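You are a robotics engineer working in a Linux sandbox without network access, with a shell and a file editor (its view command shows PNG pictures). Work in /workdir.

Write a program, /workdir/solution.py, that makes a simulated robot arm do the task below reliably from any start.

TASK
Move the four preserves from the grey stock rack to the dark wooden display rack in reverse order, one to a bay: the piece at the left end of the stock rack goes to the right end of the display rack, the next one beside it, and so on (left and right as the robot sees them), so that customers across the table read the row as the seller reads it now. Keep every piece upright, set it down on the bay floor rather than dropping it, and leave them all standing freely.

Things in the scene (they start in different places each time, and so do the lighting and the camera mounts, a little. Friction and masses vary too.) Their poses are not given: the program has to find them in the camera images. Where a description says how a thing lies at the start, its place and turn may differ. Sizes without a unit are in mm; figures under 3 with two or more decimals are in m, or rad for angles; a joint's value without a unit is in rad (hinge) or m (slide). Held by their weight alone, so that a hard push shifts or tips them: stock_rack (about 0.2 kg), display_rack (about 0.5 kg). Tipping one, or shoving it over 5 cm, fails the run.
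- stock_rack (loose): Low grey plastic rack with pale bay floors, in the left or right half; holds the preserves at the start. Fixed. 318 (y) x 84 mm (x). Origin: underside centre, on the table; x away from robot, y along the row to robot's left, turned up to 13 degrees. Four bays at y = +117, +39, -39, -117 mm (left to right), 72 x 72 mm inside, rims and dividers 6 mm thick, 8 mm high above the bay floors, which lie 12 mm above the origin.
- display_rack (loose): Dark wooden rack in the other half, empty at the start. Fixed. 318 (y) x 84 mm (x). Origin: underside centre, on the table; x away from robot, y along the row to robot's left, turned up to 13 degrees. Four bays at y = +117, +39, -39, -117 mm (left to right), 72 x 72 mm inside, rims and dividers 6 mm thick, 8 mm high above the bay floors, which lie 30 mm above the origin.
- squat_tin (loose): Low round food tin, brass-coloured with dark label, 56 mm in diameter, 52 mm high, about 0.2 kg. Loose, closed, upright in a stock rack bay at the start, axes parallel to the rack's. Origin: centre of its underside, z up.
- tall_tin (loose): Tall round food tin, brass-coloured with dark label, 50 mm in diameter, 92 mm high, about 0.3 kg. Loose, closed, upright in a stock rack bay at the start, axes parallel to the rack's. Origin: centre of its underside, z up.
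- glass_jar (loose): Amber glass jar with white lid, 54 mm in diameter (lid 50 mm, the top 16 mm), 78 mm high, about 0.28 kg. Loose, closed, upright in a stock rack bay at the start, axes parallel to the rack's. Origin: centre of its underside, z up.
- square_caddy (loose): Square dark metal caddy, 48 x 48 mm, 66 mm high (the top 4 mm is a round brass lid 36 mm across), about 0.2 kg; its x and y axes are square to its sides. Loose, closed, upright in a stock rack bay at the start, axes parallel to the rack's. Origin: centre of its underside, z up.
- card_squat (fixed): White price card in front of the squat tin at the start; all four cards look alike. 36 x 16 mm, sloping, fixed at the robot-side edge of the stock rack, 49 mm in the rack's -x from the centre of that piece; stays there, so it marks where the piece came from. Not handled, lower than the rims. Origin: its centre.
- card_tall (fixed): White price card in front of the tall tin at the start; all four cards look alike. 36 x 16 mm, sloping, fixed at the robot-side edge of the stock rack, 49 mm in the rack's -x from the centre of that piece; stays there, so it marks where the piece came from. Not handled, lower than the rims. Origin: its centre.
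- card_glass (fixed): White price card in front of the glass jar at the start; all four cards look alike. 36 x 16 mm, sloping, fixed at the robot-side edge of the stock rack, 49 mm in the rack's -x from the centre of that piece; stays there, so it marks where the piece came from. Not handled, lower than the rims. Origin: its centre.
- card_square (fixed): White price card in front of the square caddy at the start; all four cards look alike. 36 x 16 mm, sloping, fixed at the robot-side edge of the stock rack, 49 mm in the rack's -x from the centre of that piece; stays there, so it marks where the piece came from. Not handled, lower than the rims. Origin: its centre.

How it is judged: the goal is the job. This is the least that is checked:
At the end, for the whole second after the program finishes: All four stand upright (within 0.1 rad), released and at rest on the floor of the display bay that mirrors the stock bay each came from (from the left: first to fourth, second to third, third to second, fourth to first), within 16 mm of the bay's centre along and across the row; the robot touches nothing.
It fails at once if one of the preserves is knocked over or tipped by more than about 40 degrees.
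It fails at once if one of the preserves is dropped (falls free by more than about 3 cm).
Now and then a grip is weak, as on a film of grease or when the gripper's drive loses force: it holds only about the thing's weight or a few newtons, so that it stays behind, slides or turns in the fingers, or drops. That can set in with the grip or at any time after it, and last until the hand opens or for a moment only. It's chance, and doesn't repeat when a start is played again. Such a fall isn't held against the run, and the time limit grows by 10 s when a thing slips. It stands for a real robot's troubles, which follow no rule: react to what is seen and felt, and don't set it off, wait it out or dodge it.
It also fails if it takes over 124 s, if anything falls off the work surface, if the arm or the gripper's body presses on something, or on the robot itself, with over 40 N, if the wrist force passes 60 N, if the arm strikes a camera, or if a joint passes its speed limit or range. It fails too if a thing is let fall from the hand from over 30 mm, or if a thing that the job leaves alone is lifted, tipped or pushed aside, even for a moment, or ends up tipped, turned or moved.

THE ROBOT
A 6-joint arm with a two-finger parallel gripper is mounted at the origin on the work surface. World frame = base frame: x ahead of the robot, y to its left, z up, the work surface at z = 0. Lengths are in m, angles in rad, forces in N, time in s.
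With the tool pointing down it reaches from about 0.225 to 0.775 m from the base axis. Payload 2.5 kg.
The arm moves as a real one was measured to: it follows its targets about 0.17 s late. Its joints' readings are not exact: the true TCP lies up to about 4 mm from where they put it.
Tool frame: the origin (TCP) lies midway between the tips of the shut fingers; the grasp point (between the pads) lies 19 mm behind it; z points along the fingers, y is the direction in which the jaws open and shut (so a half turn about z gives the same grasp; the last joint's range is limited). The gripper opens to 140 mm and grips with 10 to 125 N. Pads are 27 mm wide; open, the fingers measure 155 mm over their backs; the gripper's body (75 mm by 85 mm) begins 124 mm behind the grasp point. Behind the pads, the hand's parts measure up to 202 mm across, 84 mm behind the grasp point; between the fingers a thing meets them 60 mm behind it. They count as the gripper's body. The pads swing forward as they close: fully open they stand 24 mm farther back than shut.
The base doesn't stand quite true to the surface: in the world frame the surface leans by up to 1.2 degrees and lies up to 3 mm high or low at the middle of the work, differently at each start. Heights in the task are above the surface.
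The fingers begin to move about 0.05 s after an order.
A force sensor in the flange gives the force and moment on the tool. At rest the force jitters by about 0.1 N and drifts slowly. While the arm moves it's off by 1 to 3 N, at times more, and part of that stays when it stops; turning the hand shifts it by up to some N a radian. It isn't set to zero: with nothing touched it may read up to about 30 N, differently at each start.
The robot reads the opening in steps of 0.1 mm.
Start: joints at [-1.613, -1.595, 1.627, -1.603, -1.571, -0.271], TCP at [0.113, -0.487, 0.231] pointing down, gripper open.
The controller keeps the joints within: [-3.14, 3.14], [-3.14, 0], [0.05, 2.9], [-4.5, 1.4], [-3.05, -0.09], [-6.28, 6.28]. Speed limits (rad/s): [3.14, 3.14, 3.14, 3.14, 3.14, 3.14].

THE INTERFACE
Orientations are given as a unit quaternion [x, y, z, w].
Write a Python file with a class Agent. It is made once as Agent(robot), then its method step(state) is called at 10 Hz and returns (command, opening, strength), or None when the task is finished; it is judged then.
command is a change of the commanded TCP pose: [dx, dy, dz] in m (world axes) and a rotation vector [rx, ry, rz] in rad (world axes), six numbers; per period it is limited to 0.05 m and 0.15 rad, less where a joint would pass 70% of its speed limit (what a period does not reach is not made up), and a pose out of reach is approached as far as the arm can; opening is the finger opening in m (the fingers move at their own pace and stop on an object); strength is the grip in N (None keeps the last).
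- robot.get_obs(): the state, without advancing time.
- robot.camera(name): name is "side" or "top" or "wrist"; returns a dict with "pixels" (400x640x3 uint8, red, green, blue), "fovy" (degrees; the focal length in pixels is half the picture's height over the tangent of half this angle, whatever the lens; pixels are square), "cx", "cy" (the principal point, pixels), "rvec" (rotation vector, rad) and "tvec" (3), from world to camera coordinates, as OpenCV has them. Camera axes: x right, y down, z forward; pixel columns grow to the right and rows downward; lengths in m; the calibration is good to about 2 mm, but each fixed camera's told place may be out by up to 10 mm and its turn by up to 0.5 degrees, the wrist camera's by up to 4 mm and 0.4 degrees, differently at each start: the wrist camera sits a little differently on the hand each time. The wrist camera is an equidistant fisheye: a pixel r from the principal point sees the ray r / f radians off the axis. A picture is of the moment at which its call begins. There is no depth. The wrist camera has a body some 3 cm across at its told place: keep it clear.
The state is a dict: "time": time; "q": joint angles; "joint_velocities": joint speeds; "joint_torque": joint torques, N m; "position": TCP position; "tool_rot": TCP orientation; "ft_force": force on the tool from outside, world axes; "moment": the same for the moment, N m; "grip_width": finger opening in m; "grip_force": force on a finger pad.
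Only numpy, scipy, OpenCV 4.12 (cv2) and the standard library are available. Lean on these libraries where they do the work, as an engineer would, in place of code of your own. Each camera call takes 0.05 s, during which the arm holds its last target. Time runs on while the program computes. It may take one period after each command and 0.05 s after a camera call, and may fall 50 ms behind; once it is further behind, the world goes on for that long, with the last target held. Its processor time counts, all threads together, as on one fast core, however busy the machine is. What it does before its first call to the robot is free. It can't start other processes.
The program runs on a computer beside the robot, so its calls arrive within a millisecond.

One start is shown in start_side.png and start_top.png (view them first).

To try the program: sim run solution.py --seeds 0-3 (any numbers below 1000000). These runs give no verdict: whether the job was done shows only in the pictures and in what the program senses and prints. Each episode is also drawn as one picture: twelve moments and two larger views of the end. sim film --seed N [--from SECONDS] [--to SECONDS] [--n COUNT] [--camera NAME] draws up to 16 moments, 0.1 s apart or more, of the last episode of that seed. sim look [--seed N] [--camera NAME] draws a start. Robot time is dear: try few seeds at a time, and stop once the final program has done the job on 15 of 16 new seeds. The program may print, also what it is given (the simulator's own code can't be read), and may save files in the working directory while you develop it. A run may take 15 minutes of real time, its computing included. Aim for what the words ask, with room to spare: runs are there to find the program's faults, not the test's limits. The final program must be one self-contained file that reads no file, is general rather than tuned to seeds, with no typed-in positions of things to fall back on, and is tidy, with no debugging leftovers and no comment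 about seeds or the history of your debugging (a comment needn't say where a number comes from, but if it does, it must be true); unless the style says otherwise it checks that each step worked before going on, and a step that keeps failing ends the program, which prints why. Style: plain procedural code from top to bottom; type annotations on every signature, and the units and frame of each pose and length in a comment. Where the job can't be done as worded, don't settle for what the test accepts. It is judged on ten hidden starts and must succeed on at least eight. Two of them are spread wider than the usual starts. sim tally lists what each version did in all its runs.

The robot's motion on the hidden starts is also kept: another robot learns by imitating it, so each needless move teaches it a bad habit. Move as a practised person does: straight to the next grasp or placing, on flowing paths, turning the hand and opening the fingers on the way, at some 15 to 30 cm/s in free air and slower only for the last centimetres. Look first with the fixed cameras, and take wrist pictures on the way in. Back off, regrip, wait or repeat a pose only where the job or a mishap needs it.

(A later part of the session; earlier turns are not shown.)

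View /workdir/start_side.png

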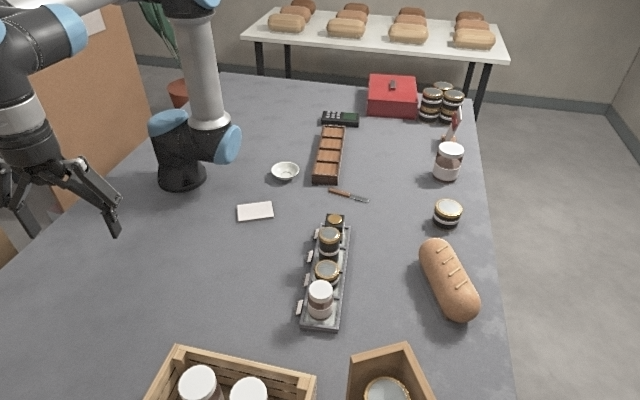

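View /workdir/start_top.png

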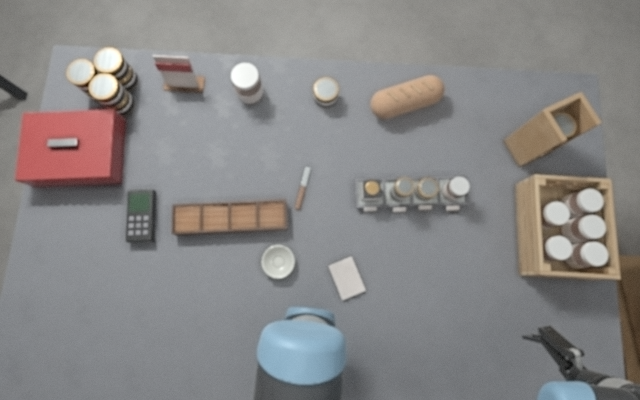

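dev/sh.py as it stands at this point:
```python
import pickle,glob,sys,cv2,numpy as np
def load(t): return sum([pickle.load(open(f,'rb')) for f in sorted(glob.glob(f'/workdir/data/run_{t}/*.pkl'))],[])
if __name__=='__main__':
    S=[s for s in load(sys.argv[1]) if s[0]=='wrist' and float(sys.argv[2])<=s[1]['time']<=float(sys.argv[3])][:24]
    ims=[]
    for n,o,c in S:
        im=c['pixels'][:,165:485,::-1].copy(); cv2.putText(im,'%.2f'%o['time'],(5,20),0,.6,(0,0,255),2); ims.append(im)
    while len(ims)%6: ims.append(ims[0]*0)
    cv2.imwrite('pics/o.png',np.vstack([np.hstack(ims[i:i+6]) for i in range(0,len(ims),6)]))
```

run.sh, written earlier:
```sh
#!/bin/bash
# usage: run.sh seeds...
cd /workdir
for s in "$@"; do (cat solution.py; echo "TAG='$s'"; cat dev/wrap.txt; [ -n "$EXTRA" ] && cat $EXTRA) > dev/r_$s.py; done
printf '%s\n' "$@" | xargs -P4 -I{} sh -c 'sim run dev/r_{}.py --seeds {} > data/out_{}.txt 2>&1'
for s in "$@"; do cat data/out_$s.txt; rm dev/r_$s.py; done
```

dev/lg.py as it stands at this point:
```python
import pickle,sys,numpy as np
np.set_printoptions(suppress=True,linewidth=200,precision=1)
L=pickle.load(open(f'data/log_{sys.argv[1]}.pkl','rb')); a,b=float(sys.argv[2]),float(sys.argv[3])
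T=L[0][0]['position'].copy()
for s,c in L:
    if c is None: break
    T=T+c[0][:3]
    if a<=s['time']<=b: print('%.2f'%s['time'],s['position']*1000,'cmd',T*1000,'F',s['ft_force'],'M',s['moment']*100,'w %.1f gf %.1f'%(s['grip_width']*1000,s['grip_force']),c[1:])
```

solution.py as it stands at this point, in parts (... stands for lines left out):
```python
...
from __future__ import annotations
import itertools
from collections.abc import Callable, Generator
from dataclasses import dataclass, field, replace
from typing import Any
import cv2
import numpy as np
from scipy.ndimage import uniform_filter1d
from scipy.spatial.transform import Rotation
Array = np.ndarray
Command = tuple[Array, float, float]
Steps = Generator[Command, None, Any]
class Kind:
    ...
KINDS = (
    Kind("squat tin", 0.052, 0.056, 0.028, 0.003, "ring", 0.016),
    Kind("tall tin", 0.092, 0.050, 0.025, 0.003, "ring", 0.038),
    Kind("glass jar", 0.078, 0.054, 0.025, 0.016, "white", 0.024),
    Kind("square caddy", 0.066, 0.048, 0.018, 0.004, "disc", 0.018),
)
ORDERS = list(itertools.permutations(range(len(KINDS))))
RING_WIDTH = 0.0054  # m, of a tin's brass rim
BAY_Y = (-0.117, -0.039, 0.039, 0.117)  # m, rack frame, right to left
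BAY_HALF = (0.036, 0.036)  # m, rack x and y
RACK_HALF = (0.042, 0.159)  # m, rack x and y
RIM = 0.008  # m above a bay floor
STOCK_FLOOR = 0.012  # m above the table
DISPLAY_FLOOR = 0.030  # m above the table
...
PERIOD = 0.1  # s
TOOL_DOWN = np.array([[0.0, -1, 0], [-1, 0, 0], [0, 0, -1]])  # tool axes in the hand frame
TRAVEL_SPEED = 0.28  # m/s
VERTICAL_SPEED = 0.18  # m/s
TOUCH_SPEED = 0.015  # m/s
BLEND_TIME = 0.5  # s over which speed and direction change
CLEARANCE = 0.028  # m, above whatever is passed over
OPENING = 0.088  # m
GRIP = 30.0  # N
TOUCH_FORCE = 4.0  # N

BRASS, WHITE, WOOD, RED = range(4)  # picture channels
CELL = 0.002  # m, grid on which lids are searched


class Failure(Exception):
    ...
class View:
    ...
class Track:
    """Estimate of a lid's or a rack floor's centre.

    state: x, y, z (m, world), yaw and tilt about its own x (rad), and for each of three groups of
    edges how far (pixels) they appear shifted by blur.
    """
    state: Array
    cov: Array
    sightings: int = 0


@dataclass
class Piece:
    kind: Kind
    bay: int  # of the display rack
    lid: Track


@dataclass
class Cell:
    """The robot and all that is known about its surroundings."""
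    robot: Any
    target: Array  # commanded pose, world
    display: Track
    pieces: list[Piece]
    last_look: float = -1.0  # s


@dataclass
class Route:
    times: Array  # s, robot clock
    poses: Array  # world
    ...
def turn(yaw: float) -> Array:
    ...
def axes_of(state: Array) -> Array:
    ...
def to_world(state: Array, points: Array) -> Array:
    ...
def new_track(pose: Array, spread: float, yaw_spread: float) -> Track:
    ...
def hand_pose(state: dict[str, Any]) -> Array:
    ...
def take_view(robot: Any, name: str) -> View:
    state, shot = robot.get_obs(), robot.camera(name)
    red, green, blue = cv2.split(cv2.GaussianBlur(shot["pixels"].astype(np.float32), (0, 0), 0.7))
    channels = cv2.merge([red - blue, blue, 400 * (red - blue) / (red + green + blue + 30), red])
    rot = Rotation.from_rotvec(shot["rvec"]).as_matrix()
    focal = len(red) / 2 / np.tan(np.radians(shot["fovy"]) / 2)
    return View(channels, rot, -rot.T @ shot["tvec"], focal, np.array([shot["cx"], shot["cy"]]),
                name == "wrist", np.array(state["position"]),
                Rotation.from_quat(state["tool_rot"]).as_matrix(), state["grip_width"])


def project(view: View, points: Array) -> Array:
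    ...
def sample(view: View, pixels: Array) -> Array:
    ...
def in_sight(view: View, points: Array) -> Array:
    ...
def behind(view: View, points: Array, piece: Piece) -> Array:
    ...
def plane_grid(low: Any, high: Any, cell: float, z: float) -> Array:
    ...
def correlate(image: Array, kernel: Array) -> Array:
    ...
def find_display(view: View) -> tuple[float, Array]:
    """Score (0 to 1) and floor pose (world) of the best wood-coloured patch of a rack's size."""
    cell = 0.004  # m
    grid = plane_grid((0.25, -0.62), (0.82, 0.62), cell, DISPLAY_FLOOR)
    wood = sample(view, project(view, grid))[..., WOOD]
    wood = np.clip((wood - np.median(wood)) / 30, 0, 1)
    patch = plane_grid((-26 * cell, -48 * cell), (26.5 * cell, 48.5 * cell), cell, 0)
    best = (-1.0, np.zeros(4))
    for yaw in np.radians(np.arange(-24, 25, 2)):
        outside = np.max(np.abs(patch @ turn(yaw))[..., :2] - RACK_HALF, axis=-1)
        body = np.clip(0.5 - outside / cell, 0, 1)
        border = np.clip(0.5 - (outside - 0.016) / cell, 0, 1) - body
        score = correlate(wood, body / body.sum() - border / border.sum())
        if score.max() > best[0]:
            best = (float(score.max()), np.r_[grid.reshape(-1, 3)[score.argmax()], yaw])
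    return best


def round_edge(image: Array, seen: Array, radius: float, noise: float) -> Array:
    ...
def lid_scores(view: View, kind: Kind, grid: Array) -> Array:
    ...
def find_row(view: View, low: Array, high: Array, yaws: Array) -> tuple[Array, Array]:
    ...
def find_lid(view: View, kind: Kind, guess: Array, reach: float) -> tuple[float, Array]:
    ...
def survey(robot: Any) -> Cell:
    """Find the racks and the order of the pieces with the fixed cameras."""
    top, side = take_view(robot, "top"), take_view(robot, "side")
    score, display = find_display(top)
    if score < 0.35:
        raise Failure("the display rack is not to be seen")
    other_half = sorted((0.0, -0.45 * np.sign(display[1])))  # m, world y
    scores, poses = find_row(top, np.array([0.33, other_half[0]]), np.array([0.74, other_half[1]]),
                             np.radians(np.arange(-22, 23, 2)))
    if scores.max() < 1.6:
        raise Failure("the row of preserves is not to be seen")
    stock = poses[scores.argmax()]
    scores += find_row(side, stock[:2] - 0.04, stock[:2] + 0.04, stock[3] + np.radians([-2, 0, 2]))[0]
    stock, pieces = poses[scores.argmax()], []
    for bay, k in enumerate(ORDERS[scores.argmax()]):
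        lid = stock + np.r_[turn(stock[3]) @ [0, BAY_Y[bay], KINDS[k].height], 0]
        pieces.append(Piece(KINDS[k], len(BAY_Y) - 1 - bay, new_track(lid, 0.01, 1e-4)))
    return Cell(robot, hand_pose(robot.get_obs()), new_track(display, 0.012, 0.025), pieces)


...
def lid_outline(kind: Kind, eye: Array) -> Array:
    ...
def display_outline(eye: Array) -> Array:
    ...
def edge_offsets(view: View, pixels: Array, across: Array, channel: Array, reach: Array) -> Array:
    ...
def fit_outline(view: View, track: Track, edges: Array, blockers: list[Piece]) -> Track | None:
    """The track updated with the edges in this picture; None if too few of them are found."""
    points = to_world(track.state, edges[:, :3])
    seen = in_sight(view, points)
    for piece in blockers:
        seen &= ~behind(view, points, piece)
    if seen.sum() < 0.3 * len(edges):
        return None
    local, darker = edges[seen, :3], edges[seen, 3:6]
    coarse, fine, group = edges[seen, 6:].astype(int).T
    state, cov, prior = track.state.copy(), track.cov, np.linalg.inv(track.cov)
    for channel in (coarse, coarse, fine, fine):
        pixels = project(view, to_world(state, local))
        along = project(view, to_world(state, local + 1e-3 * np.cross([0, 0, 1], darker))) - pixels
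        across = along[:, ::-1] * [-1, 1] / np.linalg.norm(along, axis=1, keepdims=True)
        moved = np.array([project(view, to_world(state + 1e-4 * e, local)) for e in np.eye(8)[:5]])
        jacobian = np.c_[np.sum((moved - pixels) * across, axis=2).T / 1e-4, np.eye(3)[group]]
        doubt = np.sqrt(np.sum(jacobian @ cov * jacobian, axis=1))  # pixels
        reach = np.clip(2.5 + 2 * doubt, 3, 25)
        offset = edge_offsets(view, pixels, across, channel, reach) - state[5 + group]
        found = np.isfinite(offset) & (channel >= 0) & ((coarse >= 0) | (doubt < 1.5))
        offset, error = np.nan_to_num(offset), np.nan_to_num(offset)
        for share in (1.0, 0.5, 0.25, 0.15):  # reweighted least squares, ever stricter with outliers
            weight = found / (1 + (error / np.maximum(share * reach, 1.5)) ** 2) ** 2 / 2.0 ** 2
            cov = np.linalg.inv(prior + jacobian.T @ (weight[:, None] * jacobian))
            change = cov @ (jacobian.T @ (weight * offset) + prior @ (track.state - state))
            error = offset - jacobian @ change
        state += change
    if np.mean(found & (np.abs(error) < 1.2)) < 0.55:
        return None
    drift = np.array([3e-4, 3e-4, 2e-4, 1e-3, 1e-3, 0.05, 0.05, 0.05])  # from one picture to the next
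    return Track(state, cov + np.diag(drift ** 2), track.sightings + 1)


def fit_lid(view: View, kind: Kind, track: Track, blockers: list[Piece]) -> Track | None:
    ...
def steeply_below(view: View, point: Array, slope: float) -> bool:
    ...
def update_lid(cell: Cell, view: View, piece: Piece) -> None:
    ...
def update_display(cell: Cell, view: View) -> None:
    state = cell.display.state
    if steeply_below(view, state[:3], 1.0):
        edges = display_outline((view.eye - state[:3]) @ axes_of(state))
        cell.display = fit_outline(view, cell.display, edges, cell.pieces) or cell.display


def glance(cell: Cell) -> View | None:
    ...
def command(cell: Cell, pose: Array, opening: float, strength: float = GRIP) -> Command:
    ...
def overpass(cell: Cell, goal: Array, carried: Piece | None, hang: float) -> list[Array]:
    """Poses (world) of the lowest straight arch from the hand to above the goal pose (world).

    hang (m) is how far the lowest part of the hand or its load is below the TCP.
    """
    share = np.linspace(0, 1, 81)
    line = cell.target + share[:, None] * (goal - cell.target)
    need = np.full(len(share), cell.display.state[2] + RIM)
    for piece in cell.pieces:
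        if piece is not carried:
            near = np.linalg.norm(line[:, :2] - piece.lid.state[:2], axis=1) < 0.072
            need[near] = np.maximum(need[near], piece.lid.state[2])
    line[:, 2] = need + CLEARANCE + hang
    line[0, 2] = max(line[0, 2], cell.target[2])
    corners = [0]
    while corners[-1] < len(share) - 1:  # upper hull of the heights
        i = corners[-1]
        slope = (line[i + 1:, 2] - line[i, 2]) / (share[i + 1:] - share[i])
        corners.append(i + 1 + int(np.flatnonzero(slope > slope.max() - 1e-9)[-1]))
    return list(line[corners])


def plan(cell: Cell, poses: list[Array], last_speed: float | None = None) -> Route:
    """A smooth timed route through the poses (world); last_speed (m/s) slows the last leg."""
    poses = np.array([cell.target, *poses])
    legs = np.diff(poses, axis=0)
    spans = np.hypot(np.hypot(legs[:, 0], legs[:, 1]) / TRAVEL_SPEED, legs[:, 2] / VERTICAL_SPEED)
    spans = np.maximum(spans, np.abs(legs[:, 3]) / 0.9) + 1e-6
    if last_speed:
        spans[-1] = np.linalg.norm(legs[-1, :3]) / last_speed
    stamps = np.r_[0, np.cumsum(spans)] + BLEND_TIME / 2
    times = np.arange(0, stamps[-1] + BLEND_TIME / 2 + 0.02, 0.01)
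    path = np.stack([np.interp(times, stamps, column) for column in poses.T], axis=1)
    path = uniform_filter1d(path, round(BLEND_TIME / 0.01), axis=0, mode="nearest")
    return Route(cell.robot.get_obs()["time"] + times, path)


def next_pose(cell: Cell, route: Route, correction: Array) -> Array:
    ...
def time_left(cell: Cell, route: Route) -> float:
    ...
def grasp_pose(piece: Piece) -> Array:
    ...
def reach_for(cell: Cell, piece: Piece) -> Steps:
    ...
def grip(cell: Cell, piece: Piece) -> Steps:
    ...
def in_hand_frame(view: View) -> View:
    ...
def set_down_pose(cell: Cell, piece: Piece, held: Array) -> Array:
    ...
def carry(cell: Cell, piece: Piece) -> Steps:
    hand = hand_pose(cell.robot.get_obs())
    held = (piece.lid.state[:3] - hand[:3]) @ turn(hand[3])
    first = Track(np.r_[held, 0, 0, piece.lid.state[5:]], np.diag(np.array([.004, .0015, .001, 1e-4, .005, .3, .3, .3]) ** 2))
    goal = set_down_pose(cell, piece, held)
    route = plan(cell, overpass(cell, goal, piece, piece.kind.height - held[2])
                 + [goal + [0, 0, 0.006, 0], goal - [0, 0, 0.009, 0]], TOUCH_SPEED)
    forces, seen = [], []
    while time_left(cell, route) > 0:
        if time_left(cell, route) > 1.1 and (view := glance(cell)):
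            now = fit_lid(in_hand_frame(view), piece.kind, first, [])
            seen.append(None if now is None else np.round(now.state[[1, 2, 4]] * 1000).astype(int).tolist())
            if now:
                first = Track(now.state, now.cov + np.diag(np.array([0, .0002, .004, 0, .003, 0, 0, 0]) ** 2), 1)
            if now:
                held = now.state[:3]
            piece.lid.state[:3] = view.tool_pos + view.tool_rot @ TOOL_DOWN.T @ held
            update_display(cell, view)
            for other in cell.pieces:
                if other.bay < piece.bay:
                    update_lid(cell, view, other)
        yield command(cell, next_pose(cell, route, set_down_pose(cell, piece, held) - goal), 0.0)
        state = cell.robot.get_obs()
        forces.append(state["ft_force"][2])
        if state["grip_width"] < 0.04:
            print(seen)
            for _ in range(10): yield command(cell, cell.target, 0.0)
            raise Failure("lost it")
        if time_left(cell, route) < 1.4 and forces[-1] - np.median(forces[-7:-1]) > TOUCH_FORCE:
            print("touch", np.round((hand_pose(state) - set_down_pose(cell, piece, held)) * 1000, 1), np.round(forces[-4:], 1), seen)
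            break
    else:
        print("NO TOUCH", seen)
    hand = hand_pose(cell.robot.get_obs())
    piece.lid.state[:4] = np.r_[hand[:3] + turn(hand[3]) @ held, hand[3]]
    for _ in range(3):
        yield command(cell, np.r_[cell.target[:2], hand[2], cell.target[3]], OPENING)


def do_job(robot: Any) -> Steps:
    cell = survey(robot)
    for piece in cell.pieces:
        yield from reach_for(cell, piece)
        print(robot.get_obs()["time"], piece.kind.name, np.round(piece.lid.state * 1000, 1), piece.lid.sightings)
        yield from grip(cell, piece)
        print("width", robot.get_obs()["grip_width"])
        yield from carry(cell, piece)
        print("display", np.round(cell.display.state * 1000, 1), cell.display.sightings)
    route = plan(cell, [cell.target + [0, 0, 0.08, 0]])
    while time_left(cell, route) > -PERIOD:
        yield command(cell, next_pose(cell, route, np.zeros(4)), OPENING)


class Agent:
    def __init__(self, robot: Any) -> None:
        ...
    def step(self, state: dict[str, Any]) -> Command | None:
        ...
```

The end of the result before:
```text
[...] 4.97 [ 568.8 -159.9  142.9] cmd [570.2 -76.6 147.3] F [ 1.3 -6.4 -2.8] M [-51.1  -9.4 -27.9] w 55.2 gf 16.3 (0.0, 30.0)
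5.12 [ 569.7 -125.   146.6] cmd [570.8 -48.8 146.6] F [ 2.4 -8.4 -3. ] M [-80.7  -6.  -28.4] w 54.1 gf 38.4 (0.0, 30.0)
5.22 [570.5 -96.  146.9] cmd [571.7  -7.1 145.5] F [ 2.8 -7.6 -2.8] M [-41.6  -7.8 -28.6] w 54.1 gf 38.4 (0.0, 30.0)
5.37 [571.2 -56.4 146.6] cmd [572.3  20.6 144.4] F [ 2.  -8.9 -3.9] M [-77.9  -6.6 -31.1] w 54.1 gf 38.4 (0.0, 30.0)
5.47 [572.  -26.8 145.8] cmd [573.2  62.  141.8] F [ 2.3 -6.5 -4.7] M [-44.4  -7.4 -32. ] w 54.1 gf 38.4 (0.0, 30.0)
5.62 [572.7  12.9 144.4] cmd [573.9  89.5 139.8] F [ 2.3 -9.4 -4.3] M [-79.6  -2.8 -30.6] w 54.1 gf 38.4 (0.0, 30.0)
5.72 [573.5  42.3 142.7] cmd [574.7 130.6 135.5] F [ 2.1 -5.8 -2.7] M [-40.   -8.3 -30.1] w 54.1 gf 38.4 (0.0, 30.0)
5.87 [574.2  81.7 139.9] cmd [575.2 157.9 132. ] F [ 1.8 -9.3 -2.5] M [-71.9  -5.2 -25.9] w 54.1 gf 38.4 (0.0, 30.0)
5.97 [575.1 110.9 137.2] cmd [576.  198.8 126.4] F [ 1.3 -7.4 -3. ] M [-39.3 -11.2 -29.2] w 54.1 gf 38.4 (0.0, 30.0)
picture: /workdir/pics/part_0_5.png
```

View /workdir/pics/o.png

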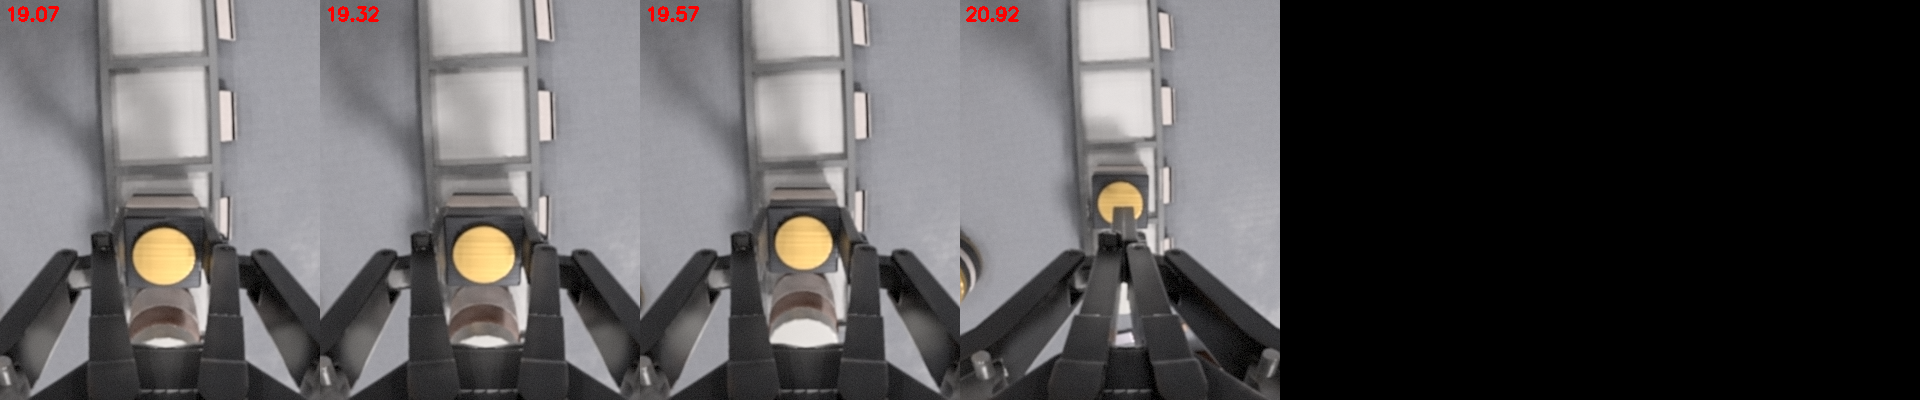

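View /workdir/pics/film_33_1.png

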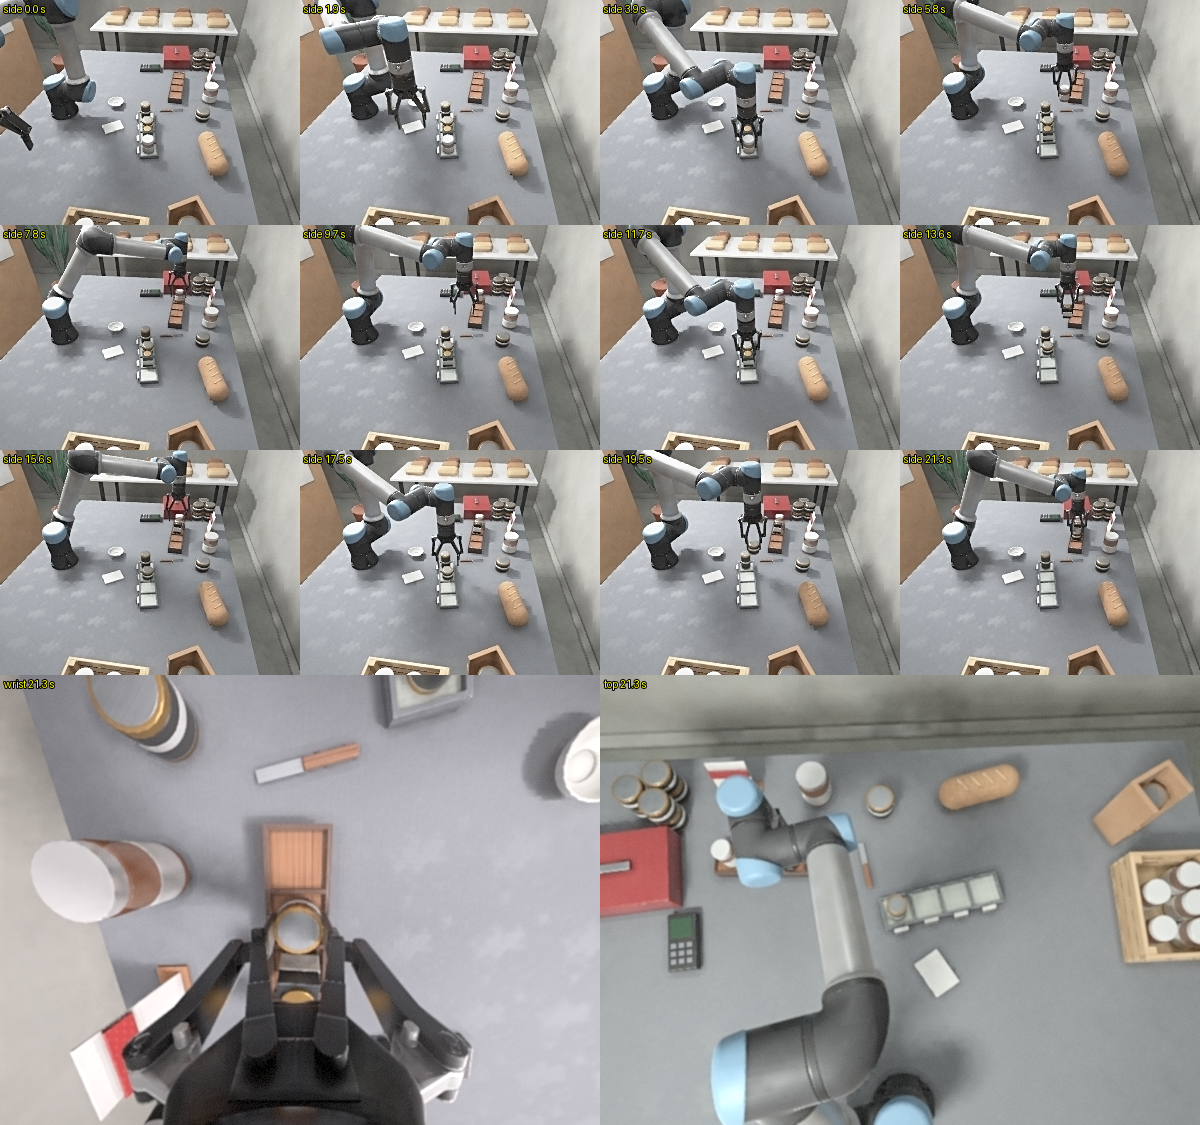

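```bash
cd /workdir; cat > dev/t3.py <<'E'
import sys,pickle; sys.path[:0]=['/workdir','/workdir/dev']
from solution import *
import solution as S
from sh import load
np.set_printoptions(precision=1,suppress=True,linewidth=200)
class Fake:
    def __init__(s,o,c): s.o,s.c=o,c
    def get_obs(s): return s.o
    def camera(s,n): return s.c[n] if n in s.c else s.c
def V(n,o,c): return take_view(Fake(o,c),n)
if __name__=='__main__':
  for sd in range(24):
    d=pickle.load(open(f'data/s{sd}.pkl','rb'))
    sc,p=find_display(V('top',d['state'],d)); print(sd,round(sc,2),p*1000)
E
python3 dev/t3.py; python3 dev/sh.py 1 5.2 10.5
```

View /workdir/pics/o.png

```text
0 0.67 [ 546.  -164.    30.   104.7]
1 0.66 [622.  324.   30.  -34.9]
2 0.63 [ 778. -264.   30.    0.]
3 0.72 [ 478.   276.    30.  -139.6]
4 0.64 [ 562.  -248.    30.  -139.6]
5 0.68 [ 554.   328.    30.  -209.4]
6 0.71 [ 554.  -200.    30.   -69.8]
7 0.51 [614.  336.   30.  104.7]
8 0.58 [ 602.  -212.    30.   -69.8]
9 0.62 [670.  224.   30.  174.5]
10 0.73 [ 486.  -280.    30.   139.6]
11 0.64 [ 550.  -264.    30.  -174.5]
12 0.71 [ 562.   328.    30.  -174.5]
13 0.73 [ 466.   204.    30.  -209.4]
14 0.74 [438.  128.   30.  104.7]
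15 0.73 [ 458.  -280.    30.   -69.8]
16 0.68 [426.  116.   30.  139.6]
17 0.76 [ 434.  -240.    30.    34.9]
18 0.68 [458.  264.   30.   34.9]
19 0.67 [630. 268.  30.   0.]
20 0.7 [442.  192.   30.  209.4]
21 0.66 [ 610.   -84.    30.  -174.5]
22 0.65 [622.  148.   30.  139.6]
23 0.62 [ 650.  -256.    30.  -104.7]
Traceback (most recent call last):
  File "/workdir/dev/sh.py", line 9, in <module>
    cv2.imwrite('pics/o.png',np.vstack([np.hstack(ims[i:i+6]) for i in range(0,len(ims),6)]))
                             ~~~~~~~~~^^^^^^^^^^^^^^^^^^^^^^^^^^^^^^^^^^^^^^^^^^^^^^^^^^^^^^
ValueError: need at least one array to concatenate
```

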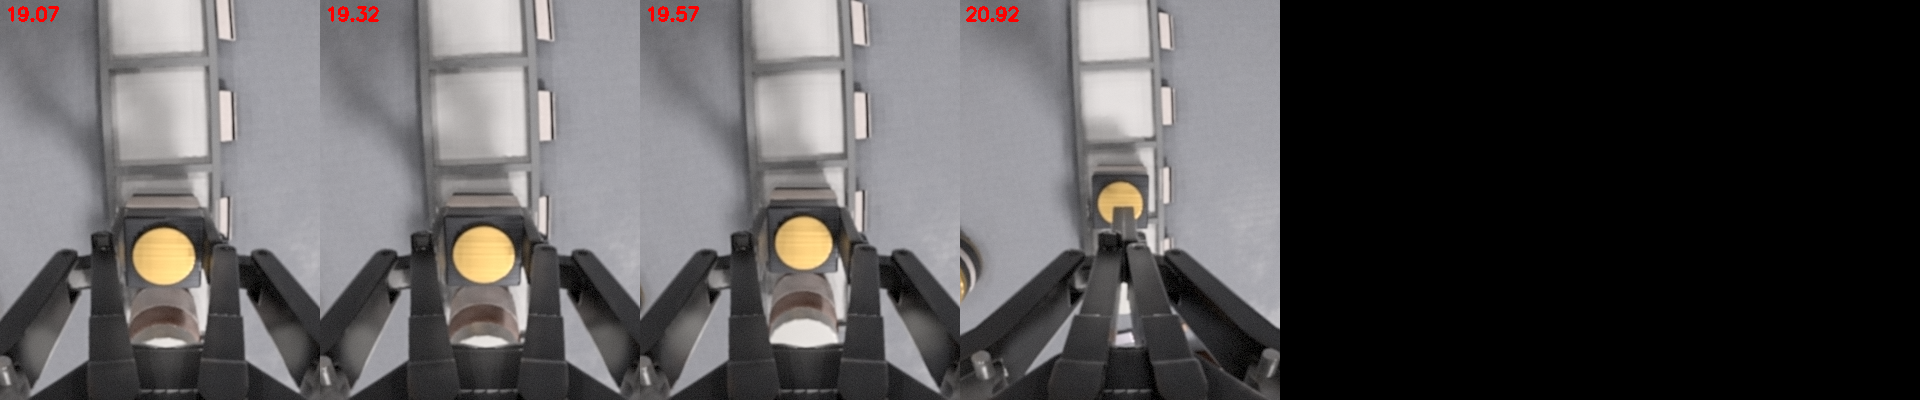

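```bash
cd /workdir; cat > dev/wrap.txt <<'E'

# ---- dev recorder
import pickle as _pk, os as _os
np.set_printoptions(suppress=True, linewidth=200)
_D='/workdir/data/run_%s'%TAG
_os.makedirs(_D,exist_ok=True)
for _f in _os.listdir(_D): _os.remove(_D+'/'+_f)
class _Rec:
    def __init__(s, r): s.r=r; s.n=0
    def get_obs(s): return s.r.get_obs()
    def camera(s, n):
        o=s.r.get_obs(); c=s.r.camera(n); s.n+=1
        with open(_D+'/%04d.pkl'%s.n,'wb') as f: _pk.dump([(n,o,c)],f)
        return c
_A=Agent
class Agent:
    def __init__(s, r):
        s.rec=_Rec(r); s.a=_A(s.rec); s.f=open('/workdir/data/log_%s.pkl'%TAG,'wb')
    def step(s, st):
        try: c=s.a.step(st)
        except Exception:
            import traceback; print(traceback.format_exc()); c=None
        if c is not None and 'hook' in globals(): c=hook(st,c)
        _pk.dump((st,c),s.f); s.f.flush()
        if c is None:
            for n in ('top','side','wrist'): s.rec.camera(n)
        return c
E
python3 - <<'E'
s=open('dev/lg.py').read()
s=s.replace("L=pickle.load(open(f'data/log_{sys.argv[1]}.pkl','rb'));","""def ld(t):
    f=open(f'/workdir/data/log_{t}.pkl','rb'); L=[]
    while True:
        try: L.append(pickle.load(f))
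        except EOFError: return L
L=ld(sys.argv[1]);""")
open('dev/lg.py','w').write(s)
s=open('solution.py').read()
s=s.replace('''    channels = cv2.merge([red - blue, blue, 400 * (red - blue) / (red + green + blue + 30), red])
''','''    wood = np.clip(400 * (red - blue) / (red + green + blue + 30), 0, 32)  # flat over all the wood
    channels = cv2.merge([red - blue, blue, 1.5 * wood, red])
''')
s=s.replace('''    grid = plane_grid((0.25, -0.62), (0.82, 0.62), cell, DISPLAY_FLOOR)
    wood = sample(view, project(view, grid))[..., WOOD]
    wood = np.clip((wood - np.median(wood)) / 30, 0, 1)
''','''    grid = plane_grid((0.25, -0.62), (0.86, 0.62), cell, DISPLAY_FLOOR)
    wood = np.clip(sample(view, project(view, grid))[..., WOOD] / 24 - 1, 0, 1)
    likely = (np.abs(grid[..., 0] - 0.54) < 0.21) & (np.abs(grid[..., 1]) < 0.45)
''')
s=s.replace('''        outside = np.max(np.abs(patch @ turn(yaw))[..., :2] - RACK_HALF, axis=-1)
        body = np.clip(0.5 - outside / cell, 0, 1)
        border = np.clip(0.5 - (outside - 0.016) / cell, 0, 1) - body
        score = correlate(wood, body / body.sum() - border / border.sum())
''','''        outside = np.max(np.abs(patch @ turn(yaw))[..., :2] - RACK_HALF, axis=-1)
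        body = np.clip(0.5 - outside / cell, 0, 1)
        border = np.clip(0.5 - (outside - 0.016) / cell, 0, 1) - body
        score = likely * correlate(wood, body / body.sum() - border / border.sum())
''')
# support + fresh fit
s=s.replace('''    sightings: int = 0
''','''    sightings: int = 0
    support: float = 0.0  # share of the edges found where the last fit puts them
''')
s=s.replace('''    if np.mean(found & (np.abs(error) < 1.2)) < 0.55:
        return None''','''    support, change = np.mean(found & (np.abs(error) < 1.2)), state - track.state
    if support < 0.55 or change @ prior @ change > 40:
        return None''')
s=s.replace("track.sightings + 1)","track.sightings + 1, support)")
s=s.replace('''    display: Track
''','''    display: Track
    display_from_top: Track
''')
s=s.replace("new_track(display, 0.012, 0.025), pieces)","new_track(display, 0.012, 0.025),\n                new_track(display, 0.012, 0.025), pieces)")
s=s.replace('''        cell.display = fit_outline(view, cell.display, edges, cell.pieces) or cell.display
''','''        fitted = fit_outline(view, cell.display, edges, cell.pieces)
        if 0 < cell.display.sightings < 6:  # an early fit may have caught a wrong edge
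            fresh = fit_outline(view, cell.display_from_top, edges, cell.pieces)
            if fresh and fresh.support > (fitted.support if fitted else 0.55) + 0.15:
                print("refit display", fresh.support, fitted and fitted.support, (fresh.state - cell.display.state)[:3].round(4))
                fitted = fresh
        cell.display = fitted or cell.display
''')
s=s.replace("GRIP = 30.0","GRIP = 24.0")
s=s.replace('''def plan(cell: Cell, poses: list[Array], last_speed: float | None = None) -> Route:''','''def plan(cell: Cell, poses: list[Array], last_speeds: tuple[float, ...] = ()) -> Route:''')
s=s.replace('''    if last_speed:
        spans[-1] = np.linalg.norm(legs[-1, :3]) / last_speed
''','''    for leg, speed in enumerate(last_speeds, -len(last_speeds)):
        spans[leg] = np.linalg.norm(legs[leg, :3]) / speed
''')
s=s.replace("[goal + [0, 0, 0.006, 0], goal - [0, 0, 0.009, 0]], TOUCH_SPEED)","[goal + [0, 0, z, 0] for z in (0.016, 0.005, -0.009)], (0.06, TOUCH_SPEED))")
s=s.replace('''            print(seen)
            for _ in range(10): yield command(cell, cell.target, 0.0)
            raise Failure("lost it")''','''            print("LOST", state["time"], seen)
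            for _ in range(6): yield command(cell, cell.target, OPENING)
            piece.lid = new_track(home, 0.01, 1e-4)
            if np.linalg.norm(cell.target[:2] - home[:2]) > 0.06:
                raise Failure("lost it")
            return False
        if state["grip_force"] < 0.7 * GRIP and strength == GRIP:
            print("WEAK", state["time"], state["grip_force"])
            strength = 70.0''')
s=s.replace("    forces, seen = [], []\n","    forces, seen, strength, home = [], [], GRIP, piece.lid.state[:4].copy()\n")
s=s.replace("held) - goal), 0.0)","held) - goal), 0.0, strength)")
s=s.replace('''cell.target[3]], OPENING)
''','''cell.target[3]], OPENING)
    return True
''')
s=s.replace('''    for piece in cell.pieces:
        yield from reach_for''','''    for piece in cell.pieces:
      for _ in range(3):
        yield from reach_for''').replace('''        yield from carry(cell, piece)
        print("display"''','''        if (yield from carry(cell, piece)): break
      print("display"''')
s=s.replace('''        print("width", robot.get_obs()["grip_width"])\n''','').replace("np.round(now.state[[1, 2, 4]] * 1000).astype(int).tolist()","round(now.state[2] * 1000)")
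open('solution.py','w').write(s)
E
python3 dev/t3.py | awk '{printf "%s ",$2} NR==3{print}'; echo;  time dev/run.sh 1 2 9 10 11 12 13 14
```

```text
0.88 0.9 0.88 2 0.88 [ 650.  -140.    30.  -209.4]
0.91 0.9 0.9 0.92 0.81 0.86 0.84 0.93 0.89 0.92 0.88 0.93 0.88 0.9 0.91 0.92 0.92 0.92 0.89 0.88 0.8 
seed 1: ran (30.9 s, 0.15 s of it while the program computed)
  peaks (forces smoothed over 0.04 s; joint_speed as a share of its limit): {'wrist_N': 19.42, 'joint_speed': 0.25}
  printed:
    3.55 glass jar [ 525.1 -229.4   90.   209.4   -0.2 -440.5    0.     0. ] 4
    touch [-0.   0.1 -2.5  0. ] [-4.6 -3.5 -4.4  7. ] [53, 53, 53, 53, 53, 53, 53, 52, 52, 52, 52, 52, 52, 52, 52]
    display [ 627.1  315.    29.   -37.6   -1.1 -194.8    0.   -63.2] 4
    12.0 square caddy [ 510.5 -155.2   79.1  209.4   -6.2  112.1    0.     0. ] 12
    touch [0.2 0.1 0.5 0.1] [-3.5 -4.  -4.3 14. ] [48, 48, 48, 48, 48, 48, 48, 48, 48, 48, 48, 48, 48]
    display [ 627.3  315.    28.9  -38.2   -1.3 -180.8  -30.6  -66.4] 15
    19.25 squat tin [ 497.4  -77.4   64.3  209.4    7.7 -275.2  -23.9    0. ] 16
    touch [ 0.2  0.1 -0.2  0.1] [-4.2 -4.3 -4.  15.4] [36, 34, 29, 29, 29, 29, 28, 29, 29, 29, 29]
    display [ 627.4  315.2   28.9  -38.3   -1.3 -170.5 -553.2    5.2] 24
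    25.45 tall tin [ 475.6    1.1  104.7  209.4    6.6 -572.7 -217.6    0. ] 22
    touch [ 0.1  0.  -0.8  0.1] [-4.9 -5.1 -5.6 12.2] [53, 53, 53, 53, 53, 53, 53, 54]
    display [ 627.3  315.1   29.1  -38.3   -1.7 -223.1 -791.5   85. ] 29
seed 1 drawn, picture: /workdir/pics/film_42_1.png
1 run
seed 2: ran (34.88 s, 0.13 s of it while the program computed)
  peaks (forces smoothed over 0.04 s; joint_speed as a share of its limit): {'wrist_N': 22.06, 'joint_speed': 0.35}
  printed:
    4.2833 tall tin [ 472.6  120.   106.3 -209.4   11.   473.9 -104.1    0. ] 5
    touch [ 0.5 -0.   1.7 -0.3] [-11.3 -10.6 -11.1   9.6] [53, 52, 52, 51, 51, 51, 51, 51]
    display [  638.8  -134.     25.8  -202.2    10.5  -244.5 -1760.    -87.5] 16
    9.5333 square caddy [ 487.   193.1   81.3 -209.4   -1.   599.1    0.     0. ] 6
    WEAK 10.0833 5.595665350556374
    LOST 10.5833 [48, 46, 33]
    13.3333 square caddy [ 487.5  190.4   81.2 -209.4    0.1  739.6    0.     0. ] 7
    touch [-0.2  0.1  4.7 -0.1] [-10.9 -10.1  -9.7  11.4] [48, 47, 47, 47, 48, 48, 48, 48, 48, 48, 48]
    display [  639.1  -133.8    24.9  -199.3    12.5   -23.4 -1687.9  -288. ] 31
    19.8333 squat tin [ 500.7  271.2   66.3 -209.4   17.7  834.2 -467.2    0. ] 9
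    touch [ 0.2 -0.1 -0.5  0. ] [-9.2 -9.6 -9.3  4.2] [35, 35, 34, 34, 33, 33, 33, 33, 33, 33, 33, 33]
    display [  639.8  -133.3    25.5  -198.2    13.5    10.3 -1578.9  -521.1] 43
    28.0333 glass jar [ 513.9  347.9   93.5 -209.4   -0.2 -346.2    0.     0. ] 4
    touch [-0.1  0.   0.6 -0. ] [-10.1 -11.  -10.6  -1.7] [53, 53, 53, 53, 53, 53, 53, 53, 53, 53, 53, 53, 53, 53]
    display [  640.1  -133.1    25.9  -196.5    13.4   -96.1 -1300.1  -546.9] 58
seed 2 drawn, picture: /workdir/pics/film_43_2.png
1 run
seed 9: ran (33.0 s, 0.15 s of it while the program computed)
  peaks (forces smoothed over 0.04 s; joint_speed as a share of its limit): {'wrist_N': 14.8, 'joint_speed': 0.21}
  printed:
    3.4 tall tin [ 536.2 -406.4  108.4  139.6    0.3 -104.6  221.9    0. ] 6
    touch [ 0.1  0.  -2.7  0. ] [-7.2 -6.9 -7.1  7.9] [54, 53, 52, 52, 52, 51, 51, 51, 51, 51, 50, 50, 50, 50, 50, 50]
    display [ 658.8  226.6   27.3  184.    -4.1 -335.1 -405.  -128.2] 4
    12.45 square caddy [ 525.6 -333.8   79.9  139.6   -2.8  175.7    0.     0. ] 10
    touch [ 0.1 -0.  -0.1  0. ] [-6.2 -6.2 -6.3  7.3] [48, 47, 48, 47, 47, 48, 48, 48, 48, 48, 48, 49, 48, 48]
    display [ 659.4  225.8   27.1  184.1   -3.1 -295.9 -856.5 -105.9] 15
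    20.3 glass jar [ 515.8 -250.7   89.1  139.6    0.4 -388.3    0.     0. ] 11
    touch [-0.1 -0.1 -3.4 -0. ] [-6.9 -7.6 -7.7  2.3] [54, 54, 53, 53, 53, 53, 53, 53, 53, 53, 53]
    display [ 659.5  225.5   27.3  184.6   -3.1 -279.5 -857.1 -284.6] 23
    27.2 squat tin [ 502.9 -178.1   63.5  139.6   -4.   -23.8 -261.6    0. ] 21
    touch [-0.1 -0.  -3.4  0. ] [-5.5 -5.5 -5.8  4.8] [36, 35, 35, 35, 35, 34, 34, 34, 34]
    display [ 659.1  225.4   27.3  184.1   -3.7 -229.4 -856.5 -325.4] 29
seed 9 drawn, picture: /workdir/pics/film_44_9.png
1 run
seed 10: ran (34.0 s, 0.15 s of it while the program computed)
  peaks (forces smoothed over 0.04 s; joint_speed as a share of its limit): {'wrist_N': 39.54, 'joint_speed': 0.32}
  printed:
    refit display 0.8981481481481481 0.7142857142857143 [ 0.0044  0.0048 -0.0166]
    4.4 glass jar [ 566.4   92.9   90.5 -174.5    0.8 -351.1    0.     0. ] 4
    touch [ 0.6 -0.4 -3.8  0. ] [ 3.6  3.1  3.  26.7] [53, 53, 52, 52, 52, 52, 52, 52]
    display [  489.4  -276.8    30.    151.7     8.8  -674.1 -1233.    107.9] 6
    10.3 squat tin [ 576.6  168.1   65.5 -174.5    7.6  224.3  310.3    0. ] 6
    touch [ 0.6 -0.5 -1.7  0. ] [ 4.6  4.   4.7 27.4] [35, 35, 35, 35, 34, 34, 34, 34, 34, 34, 34, 34]
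    display [  489.7  -276.5    29.1   150.9     8.8  -517.4 -1054.2  -184.7] 17
    18.4 tall tin [ 589.7  250.6  104.9 -174.5    3.8   28.1   -0.9    0. ] 5
    touch [ 0.1 -0.1 -1.4  0. ] [ 2.2  3.6  2.8 19.8] [54, 54, 44, 43, 42, 42, 42, 42, 42, 42, 42, 42, 42, 42]
    display [  490.2  -276.7    28.4   151.2    10.3  -359.  -1041.7  -284.3] 32
    26.6 square caddy [ 602.8  327.9   80.7 -174.5   -5.9  229.1    0.     0. ] 6
    WEAK 27.15 5.760175064206123
    touch [ 0.7 -0.9  5.3  0.1] [ 4.8  2.8  3.9 42.5] [47, 46, 35, 32, 31, 31, 31, 30, 30, 30, 30, 30, 30, 29, 29, 29, 29]
    display [  490.6  -276.3    28.4   151.8    10.8  -386.9 -1077.2  -432.3] 45
seed 10 drawn, picture: /workdir/pics/film_41_10.png
1 run
seed 11: ran (35.18 s, 0.13 s of it while the program computed)
  peaks (forces smoothed over 0.04 s; joint_speed as a share of its limit): {'wrist_N': 54.07, 'joint_speed': 0.37}
  printed:
    4.5333 tall tin [ 476.2  195.3  103.4 -209.4    3.2 -223.9  384.4    0. ] 5
    touch [-0.2  0.2  2.5 -0.1] [-5.2 -5.6 -5.5 13. ] [53, 52, 52, 52, 51, 51, 51, 51, 51]
    display [ 556.6 -254.4   28.2 -166.4   -8.3 -979.5 -871.   128.9] 7
    10.6333 glass jar [ 495.2  274.4   89.4 -209.4    0.4 -508.2    0.     0. ] 3
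    touch [-0.  -0.  14.3  0.5] [-4.4 -5.1 -4.8 50.7] [None, None, None, None, None, None, None, None, None, None, None, None, None]
    display [  557.6  -254.6    27.   -161.1    -4.9  -205.9 -1231.   -308.2] 13
    18.0333 squat tin [ 508.3  346.8   58.1 -209.4    3.6 -193.7   18.3    0. ] 3
    touch [ 0.4 -0.3  0.4  0.1] [-4.5 -5.  -4.2 15.3] [36, 35, 35, 35, 35, 35, 35, 35, 35, 35, 35, 35, 35, 35, 35, 35]
    display [  558.1  -256.4    27.4  -162.9    -8.4     5.1 -1340.6  -129. ] 26
    27.7833 square caddy [ 526.1  421.    82.2 -209.4   -0.  -285.     0.     0. ] 5
    touch [ 0.7 -0.6  7.4  0. ] [-4.5 -5.6 -4.8 36.4] [47, 46, 46, 45, 45, 45, 45, 45, 45, 45, 45, 46, 45, 45, 45, 46, 45]
    display [ 557.8 -256.4   28.  -160.8  -10.6  -49.6 -805.8   96.7] 40
seed 11 drawn, picture: /workdir/pics/film_45_11.png
1 run
seed 12: ran (35.23 s, 0.12 s of it while the program computed)
  peaks (forces smoothed over 0.04 s; joint_speed as a share of its limit): {'wrist_N': 20.75, 'joint_speed': 0.26}
  printed:
    3.375 square caddy [ 572.9 -430.6   90.9 -139.6    0.4  197.     0.     0. ] 5
    touch [ 0.3 -0.   2.8  0.1] [-3.  -3.4 -4.1  8.5] [47, 47, 47, 47, 47, 47, 47, 47, 47, 47, 47, 47, 47, 47, 47, 47, 47, 47]
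    display [ 557.1  324.8   31.2 -170.8   -0.1  -71.7    0.  -344.6] 4
    13.025 glass jar [ 582.3 -357.8   98.2 -139.6   -0.4 -453.9    0.     0. ] 11
    touch [ 0.4  0.2 -0.8  0.1] [-4.3 -4.  -4.  12.2] [53, 53, 53, 53, 53, 53, 53, 50, 50, 50, 50, 50, 50, 50, 51, 50]
    display [ 557.6  324.9   31.3 -171.1   -1.8  -81.2 -240.9 -399.3] 15
    21.825 tall tin [ 587.2 -278.3  111.5 -139.6    2.6 -426.4 -335.6    0. ] 13
    touch [-0.1 -0.  -0.8 -0. ] [-5.5 -5.2 -4.5  8.1] [53, 53, 53, 53, 53, 53, 53, 53, 53, 53, 53, 53, 53]
    display [ 558.   324.9   31.2 -171.2   -2.3  -87.7 -577.  -381.1] 24
    29.275 squat tin [ 602.6 -205.3   71.  -139.6    5.4 -193.8 -143.6    0. ] 23
    touch [ 0.3  0.  -0.8  0. ] [-2.3 -2.6 -2.4 15.2] [36, 36, 35, 35, 35, 35, 35, 35, 35, 35]
    display [ 558.2  324.9   31.3 -171.6   -2.4 -157.2 -784.6 -341.4] 30
seed 12 drawn, picture: /workdir/pics/film_46_12.png
1 run
seed 13: ran (32.85 s, 0.15 s of it while the program computed)
  peaks (forces smoothed over 0.04 s; joint_speed as a share of its limit): {'wrist_N': 42.99, 'joint_speed': 0.29}
  printed:
    3.2 square caddy [ 449.7 -308.6   81.6 -104.7   -0.4  221.8    0.     0. ] 4
    touch [ 0.9 -0.1  5.2  0. ] [ 2.3  1.8  0.8 44.8] [48, 47, 47, 47, 47, 47, 47, 48, 48, 48, 48, 49, 49, 50]
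    display [ 448.7  196.4   32.5 -219.7    3.6  -36.5   52.1 -611.3] 4
    11.05 glass jar [ 452.  -230.8   89.4 -104.7   -1.4 -477.5    0.     0. ] 5
    touch [ 0.4  0.2 -1.2  0.1] [-0.3  0.2  1.  27.1] [53, 53, 53, 53, 53, 53, 53, 53, 53, 53, 53, 53, 53]
    display [ 448.9  196.1   31.8 -220.3    5.2  -45.6  516.7 -882.7] 15
    18.15 tall tin [ 462.5 -153.8  105.2 -104.7    9.1 -561.5 -325.9    0. ] 14
    WEAK 18.7 6.769338548183441
    LOST 19.35 [53, 51, None, None]
    22.15 tall tin [ 458.3 -152.7  104.7 -104.7    6.4 -309.8 -260.8    0. ] 8
    touch [0.5 0.1 0.6 0.2] [ 0.6  1.4  3.9 39.8] [54, 53, 53, 53, 53, 53, 53, 54, 54]
    display [ 449.4  196.2   31.9 -220.2    6.4  -84.9  809.8 -935.5] 23
    27.85 squat tin [ 473.6  -80.7   65.3 -104.7   21.8 -213.5  -89.8    0. ] 33
    touch [ 0.4 -0.1  0.9  0.1] [ 2.5  2.   2.  36.7] [36, 35, 35, 35, 35, 35, 35]
    display [ 449.6  196.4   31.8 -219.8    6.4  -45.9  788.2 -980.7] 29
seed 13 drawn, picture: /workdir/pics/film_47_13.png
1 run
seed 14: ran (29.88 s, 0.13 s of it while the program computed)
  peaks (forces smoothed over 0.04 s; joint_speed as a share of its limit): {'wrist_N': 29.3, 'joint_speed': 0.24}
  printed:
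    3.1333 square caddy [ 478.4 -426.2   85.6  174.5   -2.1  184.6    0.     0. ] 6
    touch [ 0.3 -0.1  2.8 -0.1] [-4.3 -4.2 -4.2 22.5] [47, 47, 47, 47, 47, 47, 47, 47, 47, 47, 46, 46, 46, 46, 47]
    display [ 438.8  122.    28.4   95.2   -6.9  -44.5 -130.4 -102.7] 4
    11.3333 tall tin [ 462.5 -345.1  106.2  174.5    5.9 -312.2 -146.9    0. ] 7
    touch [ 0.1 -0.  -1.3  0.1] [-4.1 -4.  -1.2  1.5] [54, 53, 53, 53, 53, 53, 53, 53, 54, 54, 54, 53, 53]
    display [ 439.3  122.4   29.2   94.3  -11.5 -142.8 -589.6   23.7] 16
    18.6333 glass jar [ 451.5 -272.5   91.3  174.5   -4.6 -467.3    0.     0. ] 16
    touch [ 0.5 -0.1 -3.3  0.1] [-4.  -4.  -4.2 23.3] [54, 53, 53, 53, 52, 52, 52, 52, 52, 52]
    display [ 440.   122.6   29.2   93.9  -10.7 -124.7 -911.2   -3.5] 26
    24.6833 squat tin [ 437.2 -193.2   64.4  174.5    6.5 -251.2  -41.4    0. ] 24
    touch [ 0.2 -0.1 -1.3  0. ] [-3.7 -3.1 -3.1 18.2] [36, 35, 35, 35, 36, 36, 36]
    display [  440.3   122.5    29.1    94.5   -10.2  -102.4 -1028.2   -60.6] 32
seed 14 drawn, picture: /workdir/pics/film_48_14.png
1 run

real	4m31.836s
user	0m0.294s
sys	0m0.090s
```

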